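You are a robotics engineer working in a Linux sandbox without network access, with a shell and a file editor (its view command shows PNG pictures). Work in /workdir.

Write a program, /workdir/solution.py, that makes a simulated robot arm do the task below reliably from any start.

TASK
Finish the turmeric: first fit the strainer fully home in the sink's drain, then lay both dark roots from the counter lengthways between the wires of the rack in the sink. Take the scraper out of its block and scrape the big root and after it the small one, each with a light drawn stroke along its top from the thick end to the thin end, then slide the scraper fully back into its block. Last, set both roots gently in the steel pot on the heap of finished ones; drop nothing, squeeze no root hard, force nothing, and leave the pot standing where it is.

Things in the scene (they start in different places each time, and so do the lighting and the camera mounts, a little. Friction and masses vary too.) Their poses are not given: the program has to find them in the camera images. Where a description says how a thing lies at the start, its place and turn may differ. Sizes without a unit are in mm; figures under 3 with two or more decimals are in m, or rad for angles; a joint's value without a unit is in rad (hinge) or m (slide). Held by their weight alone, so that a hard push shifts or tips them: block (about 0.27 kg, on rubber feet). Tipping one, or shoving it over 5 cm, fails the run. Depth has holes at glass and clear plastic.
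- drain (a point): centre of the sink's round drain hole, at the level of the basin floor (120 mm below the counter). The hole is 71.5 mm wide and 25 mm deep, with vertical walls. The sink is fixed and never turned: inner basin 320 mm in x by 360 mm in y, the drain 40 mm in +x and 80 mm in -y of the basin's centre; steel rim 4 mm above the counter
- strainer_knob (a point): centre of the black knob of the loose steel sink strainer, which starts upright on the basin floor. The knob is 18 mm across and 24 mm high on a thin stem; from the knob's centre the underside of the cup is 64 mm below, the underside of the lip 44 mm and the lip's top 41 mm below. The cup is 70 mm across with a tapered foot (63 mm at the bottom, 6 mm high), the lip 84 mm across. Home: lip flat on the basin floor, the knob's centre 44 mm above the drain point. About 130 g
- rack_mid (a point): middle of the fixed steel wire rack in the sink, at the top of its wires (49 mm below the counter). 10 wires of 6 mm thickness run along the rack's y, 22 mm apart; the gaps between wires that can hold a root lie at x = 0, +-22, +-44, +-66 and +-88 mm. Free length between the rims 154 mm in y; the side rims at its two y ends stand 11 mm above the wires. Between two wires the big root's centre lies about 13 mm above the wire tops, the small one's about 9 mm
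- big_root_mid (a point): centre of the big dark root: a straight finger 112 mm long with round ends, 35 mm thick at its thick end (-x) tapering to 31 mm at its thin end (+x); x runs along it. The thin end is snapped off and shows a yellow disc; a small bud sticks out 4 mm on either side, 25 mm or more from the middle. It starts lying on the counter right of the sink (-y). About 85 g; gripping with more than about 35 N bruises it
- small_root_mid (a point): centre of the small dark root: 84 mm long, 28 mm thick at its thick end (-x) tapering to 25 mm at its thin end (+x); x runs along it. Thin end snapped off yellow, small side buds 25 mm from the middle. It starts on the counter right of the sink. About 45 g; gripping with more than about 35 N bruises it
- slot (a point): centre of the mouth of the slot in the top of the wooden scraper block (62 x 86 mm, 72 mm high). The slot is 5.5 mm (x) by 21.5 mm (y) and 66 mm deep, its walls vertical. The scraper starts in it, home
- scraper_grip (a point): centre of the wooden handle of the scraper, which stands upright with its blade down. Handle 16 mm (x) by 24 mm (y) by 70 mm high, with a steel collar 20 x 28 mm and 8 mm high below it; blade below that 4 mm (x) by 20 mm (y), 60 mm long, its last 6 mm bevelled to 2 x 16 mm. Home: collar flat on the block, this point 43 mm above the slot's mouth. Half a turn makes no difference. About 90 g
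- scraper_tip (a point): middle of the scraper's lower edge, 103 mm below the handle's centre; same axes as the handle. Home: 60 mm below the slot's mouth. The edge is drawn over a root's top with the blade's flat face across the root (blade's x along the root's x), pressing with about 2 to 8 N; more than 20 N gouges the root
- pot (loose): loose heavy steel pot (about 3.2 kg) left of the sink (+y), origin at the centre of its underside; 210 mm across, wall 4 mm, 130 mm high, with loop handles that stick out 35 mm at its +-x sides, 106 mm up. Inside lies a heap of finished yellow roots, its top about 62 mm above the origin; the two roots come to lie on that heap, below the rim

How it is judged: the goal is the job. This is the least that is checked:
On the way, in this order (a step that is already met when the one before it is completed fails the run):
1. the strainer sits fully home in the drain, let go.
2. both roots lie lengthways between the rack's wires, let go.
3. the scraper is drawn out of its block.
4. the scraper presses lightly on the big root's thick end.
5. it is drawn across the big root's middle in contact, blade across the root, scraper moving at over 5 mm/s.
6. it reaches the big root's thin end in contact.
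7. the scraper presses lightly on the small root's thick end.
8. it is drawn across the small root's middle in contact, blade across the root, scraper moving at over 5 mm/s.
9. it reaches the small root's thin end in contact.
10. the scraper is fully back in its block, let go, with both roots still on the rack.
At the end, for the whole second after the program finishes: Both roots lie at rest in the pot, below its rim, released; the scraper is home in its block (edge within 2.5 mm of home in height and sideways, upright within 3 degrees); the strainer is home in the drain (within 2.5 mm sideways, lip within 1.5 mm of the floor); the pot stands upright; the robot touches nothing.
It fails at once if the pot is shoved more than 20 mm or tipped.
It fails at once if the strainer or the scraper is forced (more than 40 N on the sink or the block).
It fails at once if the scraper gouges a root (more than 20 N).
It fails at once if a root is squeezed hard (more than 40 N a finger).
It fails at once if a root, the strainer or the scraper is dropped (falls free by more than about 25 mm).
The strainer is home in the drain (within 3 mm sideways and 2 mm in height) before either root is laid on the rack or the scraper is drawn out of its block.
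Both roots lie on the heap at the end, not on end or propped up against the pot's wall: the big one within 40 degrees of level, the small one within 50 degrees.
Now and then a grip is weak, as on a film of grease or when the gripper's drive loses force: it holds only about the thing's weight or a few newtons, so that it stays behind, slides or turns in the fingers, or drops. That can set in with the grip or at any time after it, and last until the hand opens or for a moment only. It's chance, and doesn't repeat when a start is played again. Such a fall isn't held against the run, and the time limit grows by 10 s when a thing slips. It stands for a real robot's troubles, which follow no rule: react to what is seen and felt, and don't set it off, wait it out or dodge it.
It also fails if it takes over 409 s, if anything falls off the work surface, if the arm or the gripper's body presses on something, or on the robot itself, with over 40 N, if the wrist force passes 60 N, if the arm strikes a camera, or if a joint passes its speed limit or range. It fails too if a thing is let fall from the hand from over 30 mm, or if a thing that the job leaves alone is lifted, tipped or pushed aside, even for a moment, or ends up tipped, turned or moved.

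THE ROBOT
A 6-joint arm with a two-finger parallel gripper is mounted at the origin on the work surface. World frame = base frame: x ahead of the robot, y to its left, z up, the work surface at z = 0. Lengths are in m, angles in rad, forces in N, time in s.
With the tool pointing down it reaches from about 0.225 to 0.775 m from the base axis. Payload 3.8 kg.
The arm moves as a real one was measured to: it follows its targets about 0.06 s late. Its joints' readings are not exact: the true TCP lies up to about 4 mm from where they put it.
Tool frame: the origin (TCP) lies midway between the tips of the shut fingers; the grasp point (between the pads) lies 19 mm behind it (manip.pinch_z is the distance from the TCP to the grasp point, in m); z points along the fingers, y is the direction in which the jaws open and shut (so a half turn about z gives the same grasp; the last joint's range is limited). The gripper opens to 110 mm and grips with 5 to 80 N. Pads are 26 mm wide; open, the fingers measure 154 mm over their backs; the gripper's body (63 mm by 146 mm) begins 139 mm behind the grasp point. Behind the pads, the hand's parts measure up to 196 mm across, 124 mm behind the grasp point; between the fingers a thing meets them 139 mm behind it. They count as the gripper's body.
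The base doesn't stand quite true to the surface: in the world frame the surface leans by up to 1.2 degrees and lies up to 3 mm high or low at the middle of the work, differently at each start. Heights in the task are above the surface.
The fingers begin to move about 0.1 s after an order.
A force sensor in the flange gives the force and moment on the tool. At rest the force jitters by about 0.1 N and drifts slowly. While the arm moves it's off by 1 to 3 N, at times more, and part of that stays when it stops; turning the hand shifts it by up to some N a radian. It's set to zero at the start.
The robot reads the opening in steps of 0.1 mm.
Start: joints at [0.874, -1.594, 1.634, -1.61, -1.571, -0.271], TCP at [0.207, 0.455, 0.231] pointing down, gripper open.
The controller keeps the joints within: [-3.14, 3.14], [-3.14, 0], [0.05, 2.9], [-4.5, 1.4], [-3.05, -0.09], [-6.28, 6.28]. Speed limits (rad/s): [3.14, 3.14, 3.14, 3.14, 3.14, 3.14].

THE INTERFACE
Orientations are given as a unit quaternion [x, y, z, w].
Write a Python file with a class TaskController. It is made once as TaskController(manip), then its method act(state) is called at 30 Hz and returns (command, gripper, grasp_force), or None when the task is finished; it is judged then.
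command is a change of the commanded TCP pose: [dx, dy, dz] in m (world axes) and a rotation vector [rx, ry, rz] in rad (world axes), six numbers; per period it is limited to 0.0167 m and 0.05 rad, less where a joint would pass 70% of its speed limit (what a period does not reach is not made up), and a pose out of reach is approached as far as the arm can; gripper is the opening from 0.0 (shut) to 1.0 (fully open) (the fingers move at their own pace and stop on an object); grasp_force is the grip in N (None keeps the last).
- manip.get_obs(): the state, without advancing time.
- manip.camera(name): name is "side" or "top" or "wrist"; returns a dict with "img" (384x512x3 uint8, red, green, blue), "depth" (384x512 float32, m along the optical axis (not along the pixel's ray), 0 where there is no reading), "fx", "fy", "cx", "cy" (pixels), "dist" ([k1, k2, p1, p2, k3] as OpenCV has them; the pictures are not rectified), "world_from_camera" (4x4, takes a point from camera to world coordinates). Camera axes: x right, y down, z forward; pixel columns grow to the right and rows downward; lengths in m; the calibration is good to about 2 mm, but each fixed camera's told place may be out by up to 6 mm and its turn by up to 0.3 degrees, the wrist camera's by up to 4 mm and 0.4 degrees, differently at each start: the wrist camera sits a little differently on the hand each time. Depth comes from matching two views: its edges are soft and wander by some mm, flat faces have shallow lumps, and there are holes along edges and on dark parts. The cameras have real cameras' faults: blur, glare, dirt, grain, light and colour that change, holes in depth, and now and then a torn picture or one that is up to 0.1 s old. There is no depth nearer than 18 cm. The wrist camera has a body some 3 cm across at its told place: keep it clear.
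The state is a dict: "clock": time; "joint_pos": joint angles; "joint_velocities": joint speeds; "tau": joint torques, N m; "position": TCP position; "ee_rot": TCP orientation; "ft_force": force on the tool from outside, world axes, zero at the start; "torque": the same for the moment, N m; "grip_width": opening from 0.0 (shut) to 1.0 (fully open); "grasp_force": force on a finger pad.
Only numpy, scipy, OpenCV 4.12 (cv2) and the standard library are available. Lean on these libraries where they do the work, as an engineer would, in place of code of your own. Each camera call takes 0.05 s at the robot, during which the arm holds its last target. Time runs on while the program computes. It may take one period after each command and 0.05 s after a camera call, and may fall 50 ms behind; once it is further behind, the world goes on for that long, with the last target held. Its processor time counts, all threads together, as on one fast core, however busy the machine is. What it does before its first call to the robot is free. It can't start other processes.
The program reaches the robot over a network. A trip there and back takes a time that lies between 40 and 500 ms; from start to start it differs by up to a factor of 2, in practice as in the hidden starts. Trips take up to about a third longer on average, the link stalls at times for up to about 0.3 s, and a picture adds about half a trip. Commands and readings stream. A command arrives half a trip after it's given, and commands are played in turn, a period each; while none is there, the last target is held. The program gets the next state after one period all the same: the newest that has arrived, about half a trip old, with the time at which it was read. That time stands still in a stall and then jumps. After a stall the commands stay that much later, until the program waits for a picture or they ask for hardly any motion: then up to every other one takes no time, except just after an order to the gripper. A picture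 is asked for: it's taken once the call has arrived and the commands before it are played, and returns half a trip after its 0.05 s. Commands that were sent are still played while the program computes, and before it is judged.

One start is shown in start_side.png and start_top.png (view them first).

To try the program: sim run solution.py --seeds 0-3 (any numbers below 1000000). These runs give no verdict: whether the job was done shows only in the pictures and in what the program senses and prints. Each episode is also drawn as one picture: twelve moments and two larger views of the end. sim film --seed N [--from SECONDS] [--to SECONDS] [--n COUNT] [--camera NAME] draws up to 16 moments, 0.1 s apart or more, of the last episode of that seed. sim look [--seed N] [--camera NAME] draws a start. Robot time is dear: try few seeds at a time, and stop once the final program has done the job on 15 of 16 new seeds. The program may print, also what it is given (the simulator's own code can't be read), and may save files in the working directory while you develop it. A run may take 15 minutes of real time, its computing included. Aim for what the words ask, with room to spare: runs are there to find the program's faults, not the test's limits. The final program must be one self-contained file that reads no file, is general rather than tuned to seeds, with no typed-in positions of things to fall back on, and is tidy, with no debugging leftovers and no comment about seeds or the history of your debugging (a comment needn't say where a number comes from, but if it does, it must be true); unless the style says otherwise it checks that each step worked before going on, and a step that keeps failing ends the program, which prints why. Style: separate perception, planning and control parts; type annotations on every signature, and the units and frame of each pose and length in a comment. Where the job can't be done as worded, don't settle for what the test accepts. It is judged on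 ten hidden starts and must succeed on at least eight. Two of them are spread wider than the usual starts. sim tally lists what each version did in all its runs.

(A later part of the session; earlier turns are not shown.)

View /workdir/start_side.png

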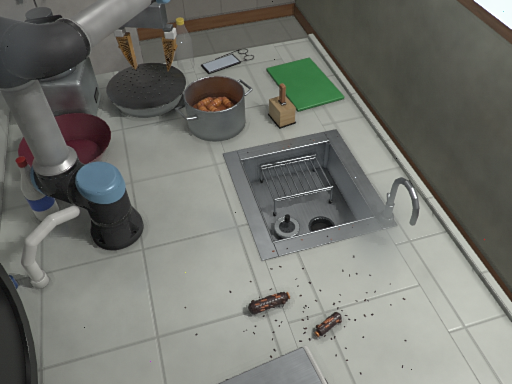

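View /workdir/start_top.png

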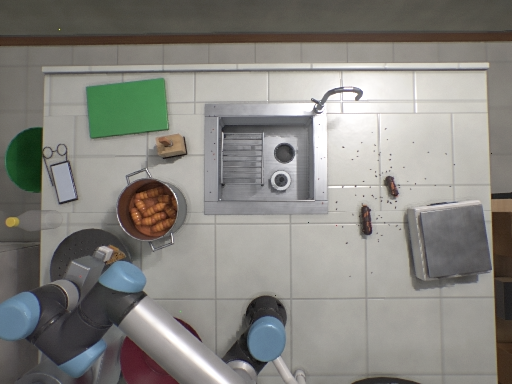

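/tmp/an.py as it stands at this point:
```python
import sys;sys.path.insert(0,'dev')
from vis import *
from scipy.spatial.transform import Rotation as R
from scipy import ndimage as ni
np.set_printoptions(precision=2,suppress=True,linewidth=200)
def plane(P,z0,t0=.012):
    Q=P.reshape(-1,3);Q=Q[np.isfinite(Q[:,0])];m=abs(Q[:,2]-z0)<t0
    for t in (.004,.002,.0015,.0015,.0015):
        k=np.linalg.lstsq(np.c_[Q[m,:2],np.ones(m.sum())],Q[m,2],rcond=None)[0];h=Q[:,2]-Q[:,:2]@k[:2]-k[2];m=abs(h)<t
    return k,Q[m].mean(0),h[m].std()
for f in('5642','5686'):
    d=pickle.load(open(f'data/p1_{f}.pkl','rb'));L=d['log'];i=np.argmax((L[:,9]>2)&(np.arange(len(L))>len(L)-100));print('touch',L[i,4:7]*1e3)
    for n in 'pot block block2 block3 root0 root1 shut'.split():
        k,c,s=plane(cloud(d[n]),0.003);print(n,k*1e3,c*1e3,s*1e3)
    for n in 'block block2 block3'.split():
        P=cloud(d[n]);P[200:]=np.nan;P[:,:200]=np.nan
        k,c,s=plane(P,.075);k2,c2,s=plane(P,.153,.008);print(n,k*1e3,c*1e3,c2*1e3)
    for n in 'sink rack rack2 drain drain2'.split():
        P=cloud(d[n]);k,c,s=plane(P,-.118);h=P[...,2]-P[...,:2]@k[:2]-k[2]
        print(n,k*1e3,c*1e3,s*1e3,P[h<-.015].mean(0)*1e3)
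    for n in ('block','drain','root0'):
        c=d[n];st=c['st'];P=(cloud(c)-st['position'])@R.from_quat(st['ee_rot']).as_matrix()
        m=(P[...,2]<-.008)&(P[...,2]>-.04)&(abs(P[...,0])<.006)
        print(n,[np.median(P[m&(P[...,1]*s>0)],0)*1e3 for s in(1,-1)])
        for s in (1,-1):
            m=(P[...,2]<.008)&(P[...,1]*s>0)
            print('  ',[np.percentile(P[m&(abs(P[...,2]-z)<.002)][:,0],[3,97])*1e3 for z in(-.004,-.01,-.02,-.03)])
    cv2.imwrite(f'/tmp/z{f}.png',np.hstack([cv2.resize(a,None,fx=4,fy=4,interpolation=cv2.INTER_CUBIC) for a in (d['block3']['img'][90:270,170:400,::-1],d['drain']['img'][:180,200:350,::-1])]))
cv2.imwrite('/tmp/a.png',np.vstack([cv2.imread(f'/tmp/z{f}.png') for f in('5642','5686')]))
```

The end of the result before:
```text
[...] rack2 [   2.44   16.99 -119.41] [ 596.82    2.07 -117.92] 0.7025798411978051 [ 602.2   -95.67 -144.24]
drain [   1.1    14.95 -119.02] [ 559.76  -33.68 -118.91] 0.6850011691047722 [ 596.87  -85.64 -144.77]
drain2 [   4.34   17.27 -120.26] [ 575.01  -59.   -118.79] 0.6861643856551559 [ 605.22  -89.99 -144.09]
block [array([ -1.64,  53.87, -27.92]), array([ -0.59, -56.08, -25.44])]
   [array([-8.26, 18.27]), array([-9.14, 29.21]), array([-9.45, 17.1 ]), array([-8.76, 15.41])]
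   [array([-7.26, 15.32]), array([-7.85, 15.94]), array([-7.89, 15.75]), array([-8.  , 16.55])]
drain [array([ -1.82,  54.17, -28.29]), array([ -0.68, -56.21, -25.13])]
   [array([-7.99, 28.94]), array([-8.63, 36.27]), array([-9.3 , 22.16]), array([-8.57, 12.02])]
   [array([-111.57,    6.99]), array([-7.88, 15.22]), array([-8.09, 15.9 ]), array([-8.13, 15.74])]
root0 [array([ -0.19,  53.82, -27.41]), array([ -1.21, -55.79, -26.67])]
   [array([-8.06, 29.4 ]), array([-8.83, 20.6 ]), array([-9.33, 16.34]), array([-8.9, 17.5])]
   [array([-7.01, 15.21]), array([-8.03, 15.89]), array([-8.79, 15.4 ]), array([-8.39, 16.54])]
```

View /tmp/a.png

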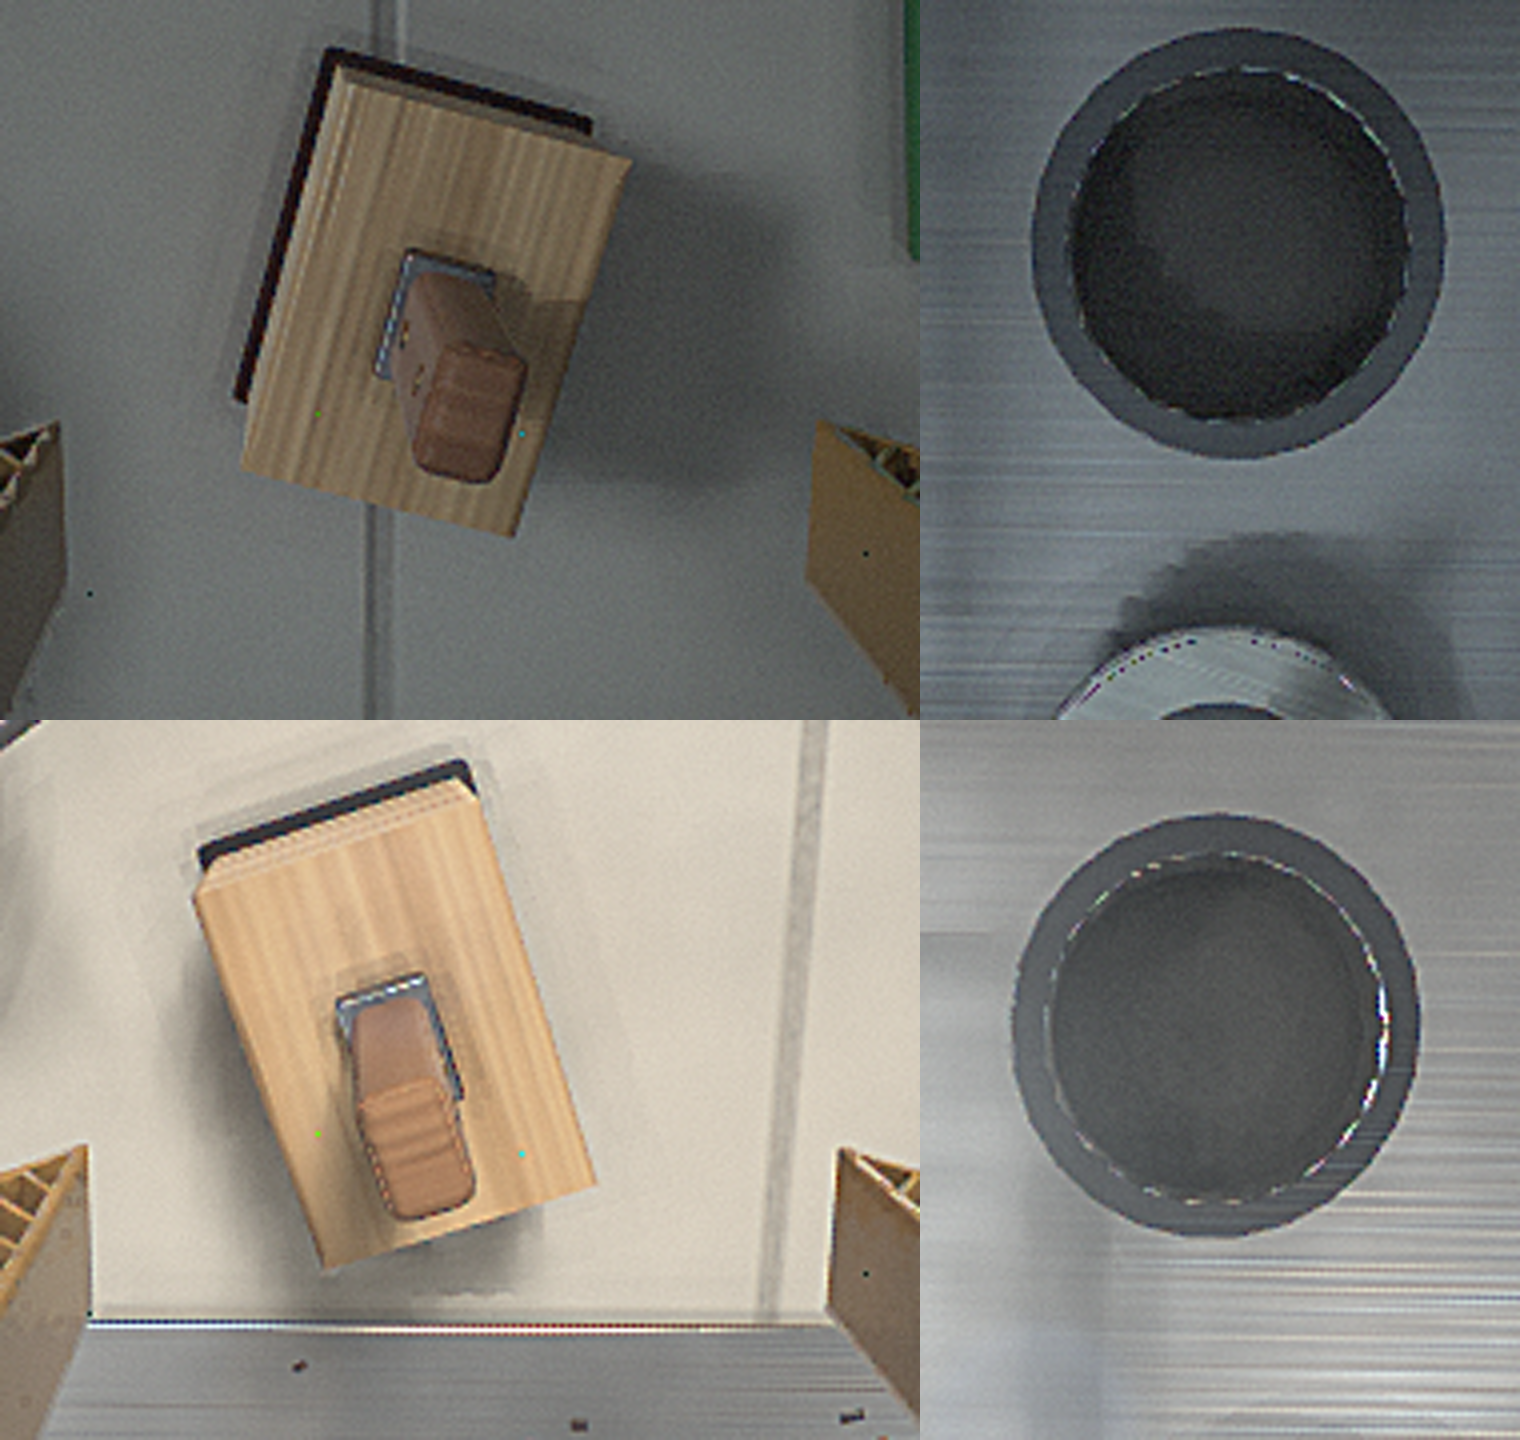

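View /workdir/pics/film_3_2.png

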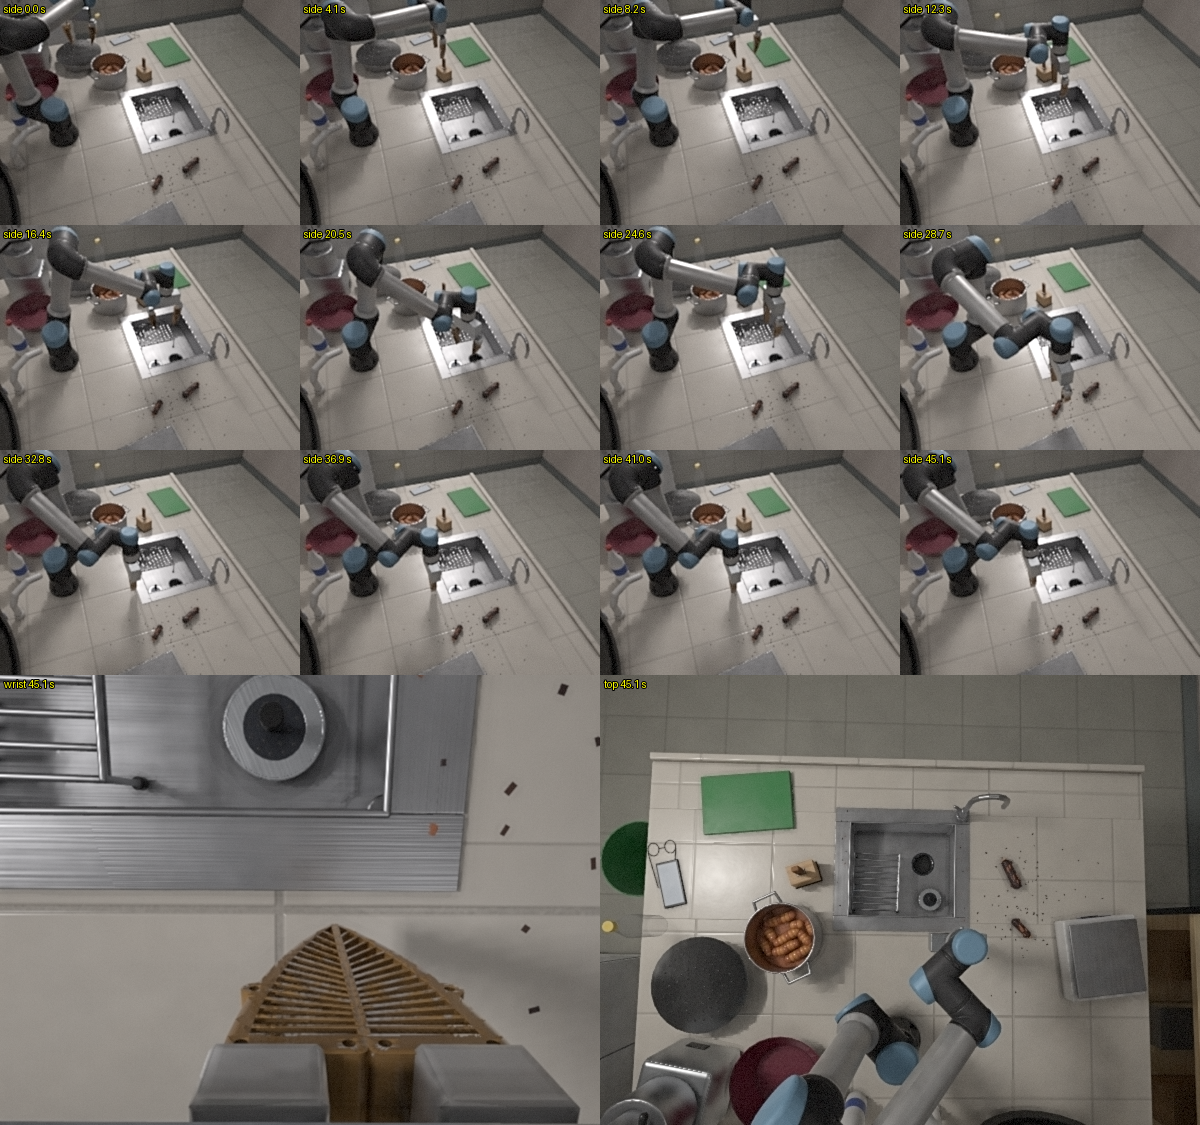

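```bash
cd /workdir; mkdir -p src; cat > src/a_head.py <<'E'
"""Finish the turmeric: seat the strainer, rack and scrape both roots, then pot them.

Units are m, rad, N and s throughout. Frames:
  world    the robot's base frame.
  counter  the world frame tipped and raised so that the counter's top is z = 0.
           Every pose and length is in this frame unless its comment names another.
  tool     origin at the TCP, z along the fingers, y along the jaws' travel.
  camera   x right, y down, z forward.
The hand's "yaw" is the heading of the tool's -x axis, the side that carries the camera.

The file has four parts: perception, planning, control, and the job that ties them together.
"""

from collections import deque
from dataclasses import dataclass
from typing import Any, Callable, Generator, Optional, Sequence

import cv2
import numpy as np
from scipy import ndimage, optimize
from scipy.spatial.transform import Rotation

Array = np.ndarray
Steps = Generator[Array, None, Any]  # yields one pose change (m, rad; world axes) per period

PERIOD = 1 / 30  # s
UP = np.array([0.0, 0.0, 1.0])

# Sink, rack and strainer: sizes in m; *_Z are heights in the counter frame.
BASIN_SIZE = np.array([0.320, 0.360])
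FLOOR_Z = -0.120
DRAIN_OFFSET = np.array([0.040, -0.080])  # from the basin's centre
WIRE_Z = -0.049
WIRE_COUNT = 10
WIRE_PITCH = 0.022
WIRE_RADIUS = 0.003
RACK_FREE_LENGTH = 0.154
RACK_RIM_HEIGHT = 0.011
LIP_RADIUS = 0.042
LIP_THICKNESS = 0.003
CUP_DEPTH = 0.020  # from the lip's underside to the cup's underside
KNOB_OVER_LIP = 0.041  # from the lip's top to the knob's centre
KNOB_WIDTH = 0.018

# Block, scraper and pot: sizes in m.
BLOCK_SIZE = np.array([0.062, 0.086])
BLOCK_HEIGHT = 0.072
HANDLE_THICKNESS = 0.016
HANDLE_WIDTH = 0.024
HANDLE_LENGTH = 0.070
COLLAR_WIDTH = 0.028
COLLAR_HEIGHT = 0.008
BLADE_WIDTH = 0.020
BLADE_LENGTH = 0.060
POT_RADIUS = 0.105
POT_HEIGHT = 0.130

# Hand: sizes in m, tool frame.
MAX_OPENING = 0.110
PAD_WIDTH = 0.026


@dataclass(frozen=True)
class RootKind:
    """A root's shape: a tapered finger with round ends."""

    name: str
    length: float  # m
    thick_radius: float  # m
    thin_radius: float  # m
    rack_rise: float  # m, its centre above the wire tops when it lies in a gap

    @property
    def radius(self) -> float:
        """Radius at the middle, m."""
        return (self.thick_radius + self.thin_radius) / 2

    @property
    def span(self) -> tuple[float, float]:
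        """Where the two round ends begin, m along the root from its centre."""
        return -self.length / 2 + self.thick_radius, self.length / 2 - self.thin_radius

    def radius_at(self, along: Array) -> Array:
        """Radius (m) at places given in m along the root from its centre."""
        return np.interp(along, self.span, (self.thick_radius, self.thin_radius))


BIG = RootKind("big root", 0.112, 0.0175, 0.0155, 0.013)
SMALL = RootKind("small root", 0.084, 0.014, 0.0125, 0.009)


class StepFailed(Exception):
    """A step did not work; it may be tried again."""


def heading(yaw: float) -> Array:
    """Level unit vector for a yaw in rad."""
    return np.array([np.cos(yaw), np.sin(yaw), 0.0])


def at_height(place: Sequence[float], z: float) -> Array:
    """The point over a place's x and y at height z (all m)."""
    return np.array([place[0], place[1], z])


def rigid(rotation: Rotation, shift: Sequence[float]) -> Array:
    """4x4 transform from a rotation and a shift in m."""
    matrix = np.eye(4)
    matrix[:3, :3], matrix[:3, 3] = rotation.as_matrix(), shift
    return matrix


def transformed(matrix: Array, points: Array) -> Array:
    """Points (..., 3; m) taken through a 4x4 transform."""
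    return points @ matrix[:3, :3].T + matrix[:3, 3]


E
cat > src/b_perception.py <<'E'
# ======================================================================================
# Perception
# ======================================================================================


@dataclass
class Root:
    kind: RootKind
    centre: Array  # m, counter frame
    axis: Array  # unit vector from the thick end to the thin end, counter frame
    misfit: float  # m, typical distance of the seen points from the fitted shape
    sureness: float  # weight of the evidence for which end is the thin one; 1 is fair

    @property
    def yaw(self) -> float:
        """Heading of the thin end, rad."""
        return float(np.arctan2(self.axis[1], self.axis[0]))

    def crest(self, along: float) -> Array:
        """Point on the root's top (m, counter frame), given in m along it from its centre."""
        return self.centre + along * self.axis + self.kind.radius_at(along) * UP

    def distance(self, points: Array) -> Array:
        """Signed distance (m) of points (m, counter frame) from the root's skin."""
        along = np.clip((points - self.centre) @ self.axis, *self.kind.span)
        radial = points - self.centre - along[:, None] * self.axis
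        return np.linalg.norm(radial, axis=1) - self.kind.radius_at(along)


@dataclass
class Placed:
    """An upright thing: the rack's middle or the slot's mouth."""

    point: Array  # m, counter frame
    yaw: float  # rad, heading of the thing's y axis


@dataclass
class Disc:
    """A round flat face: the drain's mouth or the top of the strainer's lip."""

    centre: Array  # m, counter frame
    normal: Array  # unit vector, counter frame


@dataclass
class HeightMap:
    """A view from straight above on a square grid; axis 0 is x and axis 1 is y."""

    points: Array  # (n, n, 3) m, counter frame; gaps take the nearest reading's height
    colour: Array  # (n, n, 3) red, green, blue
    seen: Array  # (n, n) true where a reading is close by
    cell: float  # m

    def disc(self, diameter: float) -> Array:
        """Round structuring element of a diameter in m."""
        size = int(diameter / self.cell) | 1
        return cv2.getStructuringElement(cv2.MORPH_ELLIPSE, (size, size))

    def opened(self, layer: Array, diameter: float) -> Array:
        """The layer without peaks narrower than a diameter in m."""
        return cv2.morphologyEx(layer.astype(np.float32), cv2.MORPH_OPEN, self.disc(diameter))

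    def best_match(self, layer: Array, template: Array) -> tuple[Array, float]:
        """Place (x, y in m) where the template's weighted sum of the layer peaks, and that sum."""
        score = cv2.filter2D(layer.astype(np.float32), -1, template.astype(np.float32),
                             borderType=cv2.BORDER_CONSTANT)
        score = cv2.GaussianBlur(score, (0, 0), 1.5)
        index = np.unravel_index(score.argmax(), score.shape)
        return self.points[index][:2].copy(), float(score[index])


class View:
    """One camera picture with its depth as points (m, counter frame; NaN where there are none)."""

    def __init__(self, shot: dict, pose: Array, tool: Optional[Array] = None) -> None:
        self.pose = pose  # 4x4, counter from camera, m
        self.tool = tool  # 4x4, counter from tool, m; wrist pictures only
        self.image = shot["img"].astype(np.float32)
        self.matrix = np.array([[shot["fx"], 0, shot["cx"]], [0, shot["fy"], shot["cy"]], [0, 0, 1]])
        self.dist = np.asarray(shot["dist"], float)
        rows, cols = shot["depth"].shape
        flat = cv2.initInverseRectificationMap(self.matrix, self.dist, None, np.eye(3), (cols, rows), cv2.CV_32FC1)
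        depth = np.where(shot["depth"] > 0, shot["depth"], np.nan)
        self.points = transformed(pose, np.dstack([*flat, np.ones_like(depth)]) * depth[..., None])
        self.valid = np.isfinite(depth)
        if tool is not None:
            local = transformed(np.linalg.inv(tool), self.points)
            on_hand = (local[..., 2] < 0.012) & (abs(local[..., 0]) < 0.025) & (abs(local[..., 1]) < 0.09)
            self.valid &= ~ndimage.binary_dilation(on_hand, iterations=5)

    @property
    def cloud(self) -> Array:
        """All points (n, 3; m) that are not on the hand."""
        return self.points[self.valid]

    def colour_at(self, points: Array) -> Array:
        """Colour (..., 3) where points (..., 3; m) appear in the picture."""
        local = transformed(np.linalg.inv(self.pose), points).reshape(-1, 3)
        pixels = cv2.projectPoints(local, np.zeros(3), np.zeros(3), self.matrix, self.dist)[0][:, 0]
        layers = [ndimage.map_coordinates(self.image[..., i], pixels.T[::-1], order=1, mode="nearest")
                  for i in range(3)]
        return np.stack(layers, -1).reshape(points.shape)

    def height_map(self, centre: Sequence[float], half: float, cell: float, ceiling: float = 0.3) -> HeightMap:
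        """Map of all that is below the ceiling within +-half of a centre (all m)."""
        size = int(2 * half / cell) + 1
        corner = np.asarray(centre[:2]) - half
        points, colours = self.cloud, self.image[self.valid]
        index = np.rint((points[:, :2] - corner) / cell).astype(int)
        kept = np.flatnonzero(((index >= 0) & (index < size)).all(1) & (points[:, 2] < ceiling))
        if len(kept) < 100:
            raise StepFailed("the camera gives no depth there")
        kept = kept[np.argsort(points[kept, 2])]
        source = np.full((size, size), -1)
        source[index[kept, 0], index[kept, 1]] = kept
        gap, nearest = ndimage.distance_transform_edt(source < 0, return_indices=True)
        source = source[tuple(nearest)]
        grid = corner + cell * np.moveaxis(np.indices((size, size)), 0, -1)
        return HeightMap(np.dstack([grid, points[source, 2]]), colours[source], gap < 2.5, cell)


def warmth(colour: Array) -> Array:
    """How far colours lean to red rather than blue; about 0 for grey."""
    return (colour[..., 0] - colour[..., 2]) / (colour.sum(-1) + 15)


def blobs(mask: Array) -> list[Array]:
    """Masks of the largest connected regions, largest first."""
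    labels, _ = ndimage.label(mask)
    return [labels == i + 1 for i in np.argsort(-np.bincount(labels.ravel())[1:])[:12]]


def fit_plane(points: Array, z: float, window: float, band: float) -> Array:
    """Plane z = a x + b y + c through the commonest level within a window about z (all m)."""
    points = points[abs(points[:, 2] - z) < window + 0.01]
    points = points[:: len(points) // 8000 + 1]
    used = abs(points[:, 2] - z) < window
    if used.sum() < 50:
        raise StepFailed(f"no flat face seen at a height of {z:.3f} m")
    design = np.c_[points[:, :2], np.ones(len(points))]
    plane = np.array([0.0, 0.0, np.median(points[used, 2])])
    for limit in (3 * band, 2 * band, 1.5 * band, band, band, band):
        used = abs(points[:, 2] - design @ plane) < limit
        plane = np.linalg.lstsq(design[used], points[used, 2], rcond=None)[0]
    return plane


def on_plane(plane: Array, places: Array) -> Array:
    """Points (..., 3; m) of a plane over places (..., 2; m)."""
    return np.concatenate([places, (places @ plane[:2] + plane[2])[..., None]], -1)


def plane_normal(plane: Array) -> Array:
    normal = np.array([-plane[0], -plane[1], 1.0])
    return normal / np.linalg.norm(normal)


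def level_frame(normal: Array, point: Array) -> Array:
    """4x4 pose of the frame whose z = 0 is the plane with this normal through a point (m)."""
    return rigid(Rotation.align_vectors(normal, UP)[0], normal * (normal @ point))


def find_counter(view: View) -> Array:
    """World-from-counter transform (4x4, m) from a top view given in the world frame."""
    cloud = view.cloud
    plane = fit_plane(cloud[(cloud[:, 0] > 0.1) & (np.hypot(*cloud[:, :2].T) < 0.85)], 0.0, 0.03, 0.005)
    return level_frame(plane_normal(plane), plane[2] * UP)


def work_map(view: View) -> HeightMap:
    """Coarse map of all that the arm can reach in front of it."""
    return view.height_map((0.4, 0.0), 0.8, 0.004)


def find_basin(chart: HeightMap) -> Array:
    """Centre of the basin (x, y in m) in a coarse map."""
    z = chart.points[..., 2]
    template = np.ones((BASIN_SIZE / chart.cell).astype(int) | 1)
    sunk = np.where(chart.seen, (z < -0.025) & (z > FLOOR_Z - 0.05), 0.5)
    centre, share = chart.best_match(sunk, template / template.size)
    if share < 0.7:
        raise StepFailed("the sink is not to be seen")
    return centre


def find_pot(chart: HeightMap, basin: Array) -> Array:
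    """Centre of the pot (x, y in m) in a coarse map: a tall ring round a yellow heap, left of the basin."""
    z = chart.points[..., 2]
    raised = chart.seen & (z > 0.03) & (z < POT_HEIGHT + 0.02) & (chart.points[..., 1] > basin[1])
    tint = warmth(chart.colour) - np.median(warmth(chart.colour)[chart.seen & (abs(z) < 0.01)])
    yellow = raised & (tint > 0.1) & (chart.colour[..., 1] > chart.colour[..., 2])
    template = chart.disc(1.8 * POT_RADIUS)
    centre, share = chart.best_match(yellow, template / template.sum())
    if share < 0.35:
        raise StepFailed("the pot is not to be seen")
    return centre


def find_block(chart: HeightMap, basin: Array, pot: Array) -> Array:
    """Centre of the block (x, y in m) in a coarse map: a small, wooden, free-standing thing."""
    z = chart.points[..., 2]
    free = np.linalg.norm(chart.points[..., :2] - pot, axis=-1) > POT_RADIUS + 0.012
    raised = chart.seen & free & (z > BLOCK_HEIGHT - 0.025)
    tint = warmth(chart.colour) - np.median(warmth(chart.colour)[chart.seen & (abs(z) < 0.01)])
    wooden = raised & (z < 0.17) & (tint > 0.04) & (chart.colour[..., 1] > chart.colour[..., 2])
    wooden &= np.linalg.norm(chart.points[..., :2] - basin, axis=-1) < 0.65
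    core, halo = chart.disc(BLOCK_SIZE.mean()), chart.disc(0.17)
    crowding = cv2.filter2D(raised.astype(np.float32), -1, halo / np.float32(halo.sum()))
    centre, share = chart.best_match(wooden & (crowding < 0.5), core / core.sum())
    if share < 0.2:
        raise StepFailed("the scraper's block is not to be seen")
    return centre


def centre_of_rings(view: View, plane: Array, guess: Array, radii: tuple[float, float]) -> Array:
    """Point (m) on a plane, near a guess (x, y in m), round which the picture shows rings of these radii (m)."""
    cell, half = 0.0005, radii[1] + 0.012
    ticks = np.arange(-half, half, 2 * cell)
    patch = view.colour_at(on_plane(plane, guess + np.dstack(np.meshgrid(ticks, ticks)))).mean(-1)
    patch = cv2.GaussianBlur(np.log(patch + 10), (0, 0), 0.7)
    angles, rings = np.meshgrid(np.linspace(0, 2 * np.pi, 90, endpoint=False), np.arange(*radii, cell))
    spokes = np.stack([rings * np.sin(angles), rings * np.cos(angles)])

    def blur(shift: Array) -> float:
        polar = ndimage.map_coordinates(patch, (spokes + shift[::-1, None, None] + half) / (2 * cell), order=1)
        return -float((np.clip(np.diff(polar, axis=0), -0.06, 0.06).mean(1) ** 2).sum())

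    start = optimize.brute(blur, [(-0.005, 0.005)] * 2, Ns=9, finish=None)
    simplex = start + 0.0007 * np.array([[0, 0], [1, 0], [0, 1]])
    shift = optimize.minimize(blur, start, method="Nelder-Mead",
                              options={"initial_simplex": simplex, "xatol": 3e-5, "fatol": 1.0}).x
    return on_plane(plane, guess + shift)


def floor_plane(view: View, basin: Array) -> Array:
    """Plane of the floor of the basin whose centre is given (x, y in m)."""
    cloud = view.cloud
    return fit_plane(cloud[(abs(cloud[:, :2] - basin) < BASIN_SIZE / 2 - 0.025).all(1)], FLOOR_Z, 0.015, 0.002)


def find_drain(view: View, basin: Array) -> Disc:
    """The open drain's mouth in a wrist view."""
    floor = floor_plane(view, basin)
    chart = view.height_map(basin + DRAIN_OFFSET, 0.07, 0.0015)
    below = on_plane(floor, chart.points[..., :2])[..., 2] - chart.points[..., 2]
    template = chart.disc(0.07)
    guess, share = chart.best_match(np.where(chart.seen, below > 0.006, 0.5), template / template.sum())
    if share < 0.45:
        raise StepFailed("the drain is not to be seen")
    return Disc(centre_of_rings(view, floor, guess, (0.033, 0.048)), plane_normal(floor))


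def find_strainer(view: View, near: Array, reach: float) -> Disc:
    """The top of the strainer's lip in a wrist view, within a reach (m) of a place (m)."""
    chart = view.height_map(near, reach + LIP_RADIUS, 0.0015, ceiling=-0.02)
    z = chart.points[..., 2]
    lip_z = FLOOR_Z + CUP_DEPTH + LIP_THICKNESS
    template = chart.disc(2 * LIP_RADIUS)
    guess, share = chart.best_match(chart.seen & (abs(z - lip_z) < 0.012), template / template.sum())
    if share < 0.5:
        raise StepFailed("the strainer is not to be seen")
    return measure_lip(view, at_height(guess, lip_z))


def measure_lip(view: View, guess: Array) -> Disc:
    """The top of the strainer's lip, given its centre (m) to a few mm sideways."""
    cloud = view.cloud
    out = np.linalg.norm(cloud[:, :2] - guess[:2], axis=1)
    plane = fit_plane(cloud[(out > 0.018) & (out < LIP_RADIUS - 0.005)], guess[2], 0.025, 0.002)
    return Disc(centre_of_rings(view, plane, guess[:2], (0.022, 0.045)), plane_normal(plane))


def calibrate_wrist(views: Sequence[View], basin: Array) -> tuple[Array, Disc]:
    """Correction of the wrist camera's mount (4x4, m, tool frame) that makes views of the drain and
    the strainer from different sides agree, and the drain as they then show it."""
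    drains = [find_drain(view, basin) for view in views]
    lips = [find_strainer(view, basin, 0.15) for view in views]

    def mount(x: Array) -> Array:
        return rigid(Rotation.from_rotvec(x[:3]), (x[3], x[4], 0.0))

    def sightings(x: Array) -> Array:
        fixes = [view.tool @ mount(x) @ np.linalg.inv(view.tool) for view in views]
        return np.array([[transformed(fix, drain.centre), transformed(fix, lip.centre), fix[:3, :3] @ drain.normal]
                         for fix, drain, lip in zip(fixes, drains, lips)])

    def disagreement(x: Array) -> Array:
        seen = sightings(x)
        weights = np.array([[1, 1, 0.3], [1, 1, 0.3], [0.2, 0.2, 0.2]])
        return np.r_[((seen - seen.mean(0)) * weights).ravel(), 0.03 * x]

    fit = optimize.least_squares(disagreement, np.zeros(5), x_scale=0.001, gtol=1e-14)
    if abs(fit.fun).max() > 0.001:
        raise StepFailed("the wrist camera's views of the sink disagree")
    centre, _, normal = sightings(fit.x).mean(0)
    return mount(fit.x), Disc(centre, normal / np.linalg.norm(normal))


def find_rack(view: View, basin: Array) -> Placed:
    """The middle of the empty rack, at the top of its wires, in a wrist view."""
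    cloud = view.cloud
    cloud = cloud[(abs(cloud[:, :2] - basin) < BASIN_SIZE / 2 - 0.025).all(1)]
    floor = floor_plane(view, basin)
    rise = cloud[:, 2] - on_plane(floor, cloud[:, :2])[:, 2] - (WIRE_Z - FLOOR_Z)
    rims = cloud[abs(rise - RACK_RIM_HEIGHT) < 0.004]
    if len(rims) < 100:
        raise StepFailed("the rack is not to be seen")
    counts, edges = np.histogram(rims[:, 1], np.arange(basin[1] - 0.06, basin[1] + 0.06, 0.001))
    rim_y = edges[ndimage.gaussian_filter1d(counts.astype(float), 3).argmax()] + 0.0005
    mid_y = rim_y + WIRE_RADIUS + RACK_FREE_LENGTH / 2
    wires = cloud[(abs(rise) < 0.005) & (abs(cloud[:, 1] - mid_y) < RACK_FREE_LENGTH / 2 - 0.015)]
    comb = (np.arange(WIRE_COUNT) - (WIRE_COUNT - 1) / 2) * WIRE_PITCH
    beat = np.exp(2j * np.pi * (wires[:, 0] - basin[0] - comb[0]) / WIRE_PITCH).sum() / max(len(wires), 1)
    if abs(beat) < 0.5:
        raise StepFailed("the rack's wires are not to be seen")
    middles = basin[0] + (np.angle(beat) / (2 * np.pi) + np.arange(-3, 4)) * WIRE_PITCH
    mid_x = max(middles, key=lambda x: (abs(wires[:, :1] - x - comb) < WIRE_RADIUS).sum())
    return Placed(on_plane(floor, np.array([mid_x, mid_y])) + (WIRE_Z - FLOOR_Z) * UP, np.pi / 2)


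def find_slot(view: View, near: Array) -> Placed:
    """The slot's mouth, as the middle of the block's top face, in a wrist view of a place (m)."""
    chart = view.height_map(near, 0.09, 0.001)
    z = chart.points[..., 2]
    regions = blobs(chart.opened(ndimage.binary_fill_holes(abs(z - BLOCK_HEIGHT) < 0.008), 0.012) > 0)
    if not regions or regions[0].sum() * chart.cell ** 2 < 0.5 * BLOCK_SIZE.prod():
        raise StepFailed("the block's top is not to be seen")
    face = chart.points[regions[0] & chart.seen]
    plane = np.array([0.0, 0.0, np.median(face[:, 2])])
    face = face[abs(face[:, 2] - plane[2]) < 0.003]
    centre, sides, degrees = cv2.minAreaRect(face[:, :2].astype(np.float32))
    if abs(np.sort(sides) - BLOCK_SIZE).max() > 0.014:
        raise StepFailed("the block's top has not the size it should")
    start = np.array([*centre, np.radians(degrees) + (np.pi / 2 if sides[1] > sides[0] else 0.0)])

    run = np.linspace(-0.85, 0.85, 30)
    outward = np.repeat([[1, 0], [-1, 0], [0, 1], [0, -1]], len(run), 0)
    outline = (outward + abs(outward[:, ::-1]) * np.tile(run, 4)[:, None]) * BLOCK_SIZE / 2

    def flatness(pose: Array, step: float) -> float:
        axes = np.array([heading(pose[2] - np.pi / 2)[:2], heading(pose[2])[:2]])
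        pairs = pose[:2] + np.array([outline - step * outward, outline + step * outward]) @ axes
        inner, outer = np.log(view.colour_at(on_plane(plane, pairs)) + 10)
        return -float(np.sqrt(np.linalg.norm((inner - outer).reshape(4, -1, 3).mean(1), axis=1)).sum())

    pose = start
    for step in (0.0015, 0.0006):
        simplex = pose + step * np.array([[0, 0, 0], [1, 0, 0], [0, 1, 0], [0, 0, 20]])
        pose = optimize.minimize(flatness, pose, (step,), method="Nelder-Mead",
                                 options={"initial_simplex": simplex, "xatol": 1e-4, "fatol": 1.0}).x
    if np.linalg.norm(pose[:2] - start[:2]) > 0.004:
        raise StepFailed("the block's outline and its depth disagree")
    return Placed(on_plane(plane, pose[:2]), float(pose[2]))


def measure_pot(view: View, near: Array) -> Array:
    """Centre of the pot's rim (x, y in m) in a wrist view of a place (m)."""
    cloud = view.cloud
    out = np.linalg.norm(cloud[:, :2] - near[:2], axis=1)
    rim = cloud[(abs(cloud[:, 2] - POT_HEIGHT + 0.004) < 0.008) & (abs(out - POT_RADIUS) < 0.035), :2]
    if len(rim) < 200:
        raise StepFailed("the pot's rim is not to be seen")
    return optimize.least_squares(lambda c: np.linalg.norm(rim - c, axis=1) - POT_RADIUS + 0.003, near[:2],
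                                  loss="soft_l1", f_scale=0.002).x


def fit_root(view: View, kind: RootKind, region: Array) -> Root:
    """Fit a root's shape to the points (n, 3; m) of a region, and tell its ends apart."""
    middle = region.mean(0)
    lengthways = np.linalg.svd(region - middle, full_matrices=False)[2][0]
    yaw, pitch = np.arctan2(lengthways[1], lengthways[0]), np.arcsin(lengthways[2])

    def shaped(x: Array) -> Root:
        return Root(kind, x[:3], np.cos(x[4]) * heading(x[3]) + np.sin(x[4]) * UP, 0.0, 0.0)

    def yellowness(root: Root) -> float:
        """Warmth of the colours at what this fit takes for the thin end."""
        along, across, rise = np.meshgrid(np.arange(-0.004, 0.0051, 0.001) + kind.length / 2,
                                          np.arange(-0.005, 0.0051, 0.001), (0.0, 0.003, 0.006))
        spots = (root.centre + along[..., None] * root.axis + rise[..., None] * UP
                 + across[..., None] * heading(root.yaw + np.pi / 2))
        return float(np.percentile(warmth(view.colour_at(spots)), 85))

    options = []
    for start in ((yaw, pitch), (yaw + np.pi, -pitch)):
        fit = optimize.least_squares(lambda x: shaped(x).distance(region), np.r_[middle - 0.8 * kind.radius * UP, start],
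                                     loss="soft_l1", f_scale=0.001, x_scale=(1, 1, 1, 30, 30), max_nfev=25)
        options.append(shaped(fit.x))
        options[-1].misfit = float(abs(fit.fun).mean())
    first, second = options
    evidence = (yellowness(first) - yellowness(second)) / 0.06 + (second.misfit - first.misfit) / 0.0002
    root = first if evidence > 0 else second
    root.sureness = abs(evidence)
    return root


def root_regions(chart: HeightMap) -> list[Array]:
    """Points (n, 3; m) of each dark ridge in a wrist map that is about as large as a root."""
    z = cv2.medianBlur(chart.points[..., 2].astype(np.float32), 3)
    stout = chart.opened(z, 0.014)
    ridge = stout - chart.opened(stout, 0.075) > 0.010
    light = cv2.medianBlur(chart.colour[..., 0].astype(np.uint8), 9)
    regions = []
    for region in blobs(chart.opened(ridge, 0.016) > 0):
        if 0.0012 < region.sum() * chart.cell ** 2 < 0.0055 and (region & chart.seen).sum() > 200:
            regions.append(chart.points[region & chart.seen])
    return regions


def find_roots(view: View, near: Array, reach: float) -> list[Root]:
    """The dark roots that a wrist view shows within a reach (m) of a place (m)."""
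    roots = []
    for region in root_regions(view.height_map(near, reach + 0.08, 0.0015)):
        length = max(cv2.minAreaRect(region[:, :2].astype(np.float32))[1])
        kind = min((BIG, SMALL), key=lambda k: abs(k.length - length))
        root = fit_root(view, kind, region)
        if abs(kind.length - length) < 0.016 and root.misfit < 0.003:
            roots.append(root)
    return roots


def spot_roots(view: View, chart: HeightMap) -> list[Array]:
    """Places (m) of small, dark, reddish things in a fixed camera's view, the most root-like first."""
    grey = cv2.GaussianBlur(view.image[..., 2], (0, 0), 1.0)
    around = cv2.morphologyEx(grey, cv2.MORPH_CLOSE, cv2.getStructuringElement(cv2.MORPH_ELLIPSE, (25, 25)))
    tint = warmth(view.image)
    ranked = []
    labels, count = ndimage.label(ndimage.binary_opening(grey < 0.6 * around, np.ones((4, 4))))
    for label in range(1, count + 1):
        region = labels == label
        points = view.points[region & view.valid]
        if not 40 < region.sum() < 700 or len(points) < 5:
            continue
        place = np.median(points, 0)
        if place[0] > 0 and 0.2 < np.hypot(*place[:2]) < 0.85 and FLOOR_Z < place[2] < 0.05:
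            ring = cv2.dilate(region.astype(np.uint8), np.ones((11, 11))).astype(bool) & ~region
            ranked.append((tint[region].mean() - np.median(tint[ring]), place))
    return [place for redness, place in sorted(ranked, key=lambda pair: -pair[0]) if redness > 0.02]


E
cat > /tmp/t1.py <<'E'
import pickle,time
exec(open('src/a_head.py').read()+open('src/b_perception.py').read())
np.set_printoptions(precision=2,suppress=True,linewidth=200)
for f in('5642','5686'):
    d=pickle.load(open(f'data/p1_{f}.pkl','rb'))
    t=time.time()
    W=find_counter(View(d['top'],d['top']['world_from_camera']));M=np.eye(4)
    def V(n):
        c=d[n];Wi=np.linalg.inv(W)
        if 'st' not in c: return View(c,Wi@c['world_from_camera'])
        T=rigid(Rotation.from_quat(c['st']['ee_rot']),c['st']['position'])
        return View(c,Wi@T@M@np.linalg.inv(T)@c['world_from_camera'],Wi@T)
    ch=work_map(V('top'));basin=find_basin(ch);pot=find_pot(ch,basin);block=find_block(ch,basin,pot);sp=spot_roots(V('top'),ch)
    print(basin*1e3,pot*1e3,block*1e3,np.array(sp)*1e3,time.time()-t)
    P=ch.points[ch.seen];P=P[(P[:,0]>.6)&(P[:,1]<-.1)&(P[:,2]>.08)];print('tap',P.min(0)*1e3,P.max(0)*1e3)
    for names in (['drain','drain2'],['sink','drain2'],['sink','drain','drain2']):
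        M=np.eye(4);t=time.time();M,dr=calibrate_wrist([V(n) for n in names],basin);print(M[:3,3]*1e3,Rotation.from_matrix(M[:3,:3]).as_rotvec()*1e3,dr.centre*1e3,dr.normal*1e3,time.time()-t)
    W=W@level_frame(dr.normal,dr.centre-FLOOR_Z*dr.normal)
    for n in 'sink rack rack2 drain drain2'.split(): print(n,find_drain(V(n),basin).centre*1e3,find_strainer(V(n),basin,.15).centre*1e3)
    for n in 'sink rack rack2'.split(): print(n,find_rack(V(n),basin).point*1e3)
    for n in 'block block2 block3'.split(): t=time.time();s=find_slot(V(n),block);print(n,s.point*1e3,np.degrees(s.yaw),time.time()-t)
    print(measure_pot(V('pot'),pot)*1e3)
    for n in('root0','root1'):
        t=time.time();v=V(n)
        for r in find_roots(v,v.tool[:3,3],.1):
            print(r.kind.name,r.centre*1e3,r.axis*1e3,r.misfit,r.sureness,time.time()-t)
            c=v.cloud-r.centre;a=c@r.axis;b=c@heading(r.yaw+np.pi/2)
            print(np.array([np.median(c[(abs(a-x)<.002)&(abs(b)<.003),2])-(r.crest(x)-r.centre)[2] for x in np.arange(-.06,.061,.005)])*1e3)
E
python3 /tmp/t1.py 2>&1 | grep -v Warn
```

```text
[568.   0.] [272. 340.] [564. 368.] [[ 332.76 -367.26   16.46]
 [ 325.42  312.74   48.01]
 [ 523.05 -339.99   23.45]] 0.29604625701904297
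tap [ 744.   -316.     85.21] [ 808.   -192.    202.73]
[-3.18 -2.43  0.  ] [ 1.07 -1.72  0.08] [ 609.66  -87.3  -123.87] [   2.49    0.62 1000.  ] 0.29072046279907227
[-4.53 -2.1   0.  ] [ 0.86 -1.46 -0.01] [ 609.3   -85.99 -123.83] [   2.72    0.89 1000.  ] 0.27416276931762695
[-3.52 -2.6   0.  ] [  2.88  -2.28 -16.79] [ 610.04  -85.91 -123.73] [   1.57    2.12 1000.  ] 0.42223477363586426
sink [ 610.22  -85.45 -119.94] [492.14 -83.79 -96.34]
rack [ 611.34  -85.83 -120.5 ] [495.81 -84.56 -96.77]
rack2 [ 611.27  -85.73 -120.19] [493.26 -84.34 -96.76]
drain [ 610.37  -85.95 -120.18] [492.18 -84.38 -96.81]
drain2 [ 610.18  -85.5  -119.89] [492.18 -84.18 -96.44]
sink [563.69  84.5  -49.  ]
rack [543.3   83.5  -49.59]
rack2 [564.55  84.5  -49.11]
block [563.57 362.82  71.35] 75.8214412621557 0.08862042427062988
block2 [561.65 363.74  71.67] 75.80049437769406 0.09204339981079102
block3 [561.21 363.78  71.71] 75.83016854862021 0.09784102439880371
[272.79 328.14]
big root [ 528.11 -350.99   17.25] [  -5.03 -999.92  -11.84] 0.0007626803038305247 3.837275997652462 0.11983323097229004
[-34.59  -9.93  -6.52  -2.5   -0.91  -0.56  -0.27   0.15  -0.2   -1.2   -0.7   -1.03  -1.56  -1.07  -1.29  -0.99  -0.06   0.18   0.01  -0.91  -0.99  -2.65  -5.45  -8.08 -19.06]
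small root [ 335.18 -377.72   13.13] [ 561.51 -827.47    0.3 ] 0.0007645764872169994 3.585154694512749 0.11342668533325195
[-27.08 -26.64 -26.81 -26.81  -7.39  -3.26  -1.33  -0.83  -0.46  -0.76  -0.17  -0.19   0.1   -0.31  -0.94  -0.57  -0.92  -0.64  -1.23  -4.84  -7.84 -14.36 -25.53 -25.96 -25.34]
[572.  -8.] [336. 368.] [548. 316.] [[ 378.09 -407.6    19.26]
 [ 521.56  284.13   17.06]
 [ 555.01 -374.87   24.41]
 [ 261.41  331.54   49.72]] 0.3002467155456543
tap [ 752.   -352.     81.96] [ 792.   -200.    206.34]
[-4.16  1.39  0.  ] [-2.58 -0.53  0.01] [ 599.58  -85.5  -119.87] [  4.75  -3.52 999.98] 0.3206639289855957
[-5.27  1.66  0.  ] [-3.03 -1.92 -0.26] [ 599.26  -84.22 -119.71] [  5.18  -4.96 999.97] 0.290604829788208
[-4.34  1.19  0.  ] [ -1.05  -1.92 -17.71] [ 599.81  -84.23 -119.69] [  4.22  -3.32 999.99] 0.45215654373168945
sink [ 600.2   -84.35 -119.77] [ 467.38 -111.08  -96.13]
Traceback (most recent call last):
  File "/tmp/t1.py", line 19, in <module>
    for n in 'sink rack rack2 drain drain2'.split(): print(n,find_drain(V(n),basin).centre*1e3,find_strainer(V(n),basin,.15).centre*1e3)
                                                                                               ~~~~~~~~~~~~~^^^^^^^^^^^^^^^^
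  File "<string>", line 379, in find_strainer
StepFailed: the strainer is not to be seen
```

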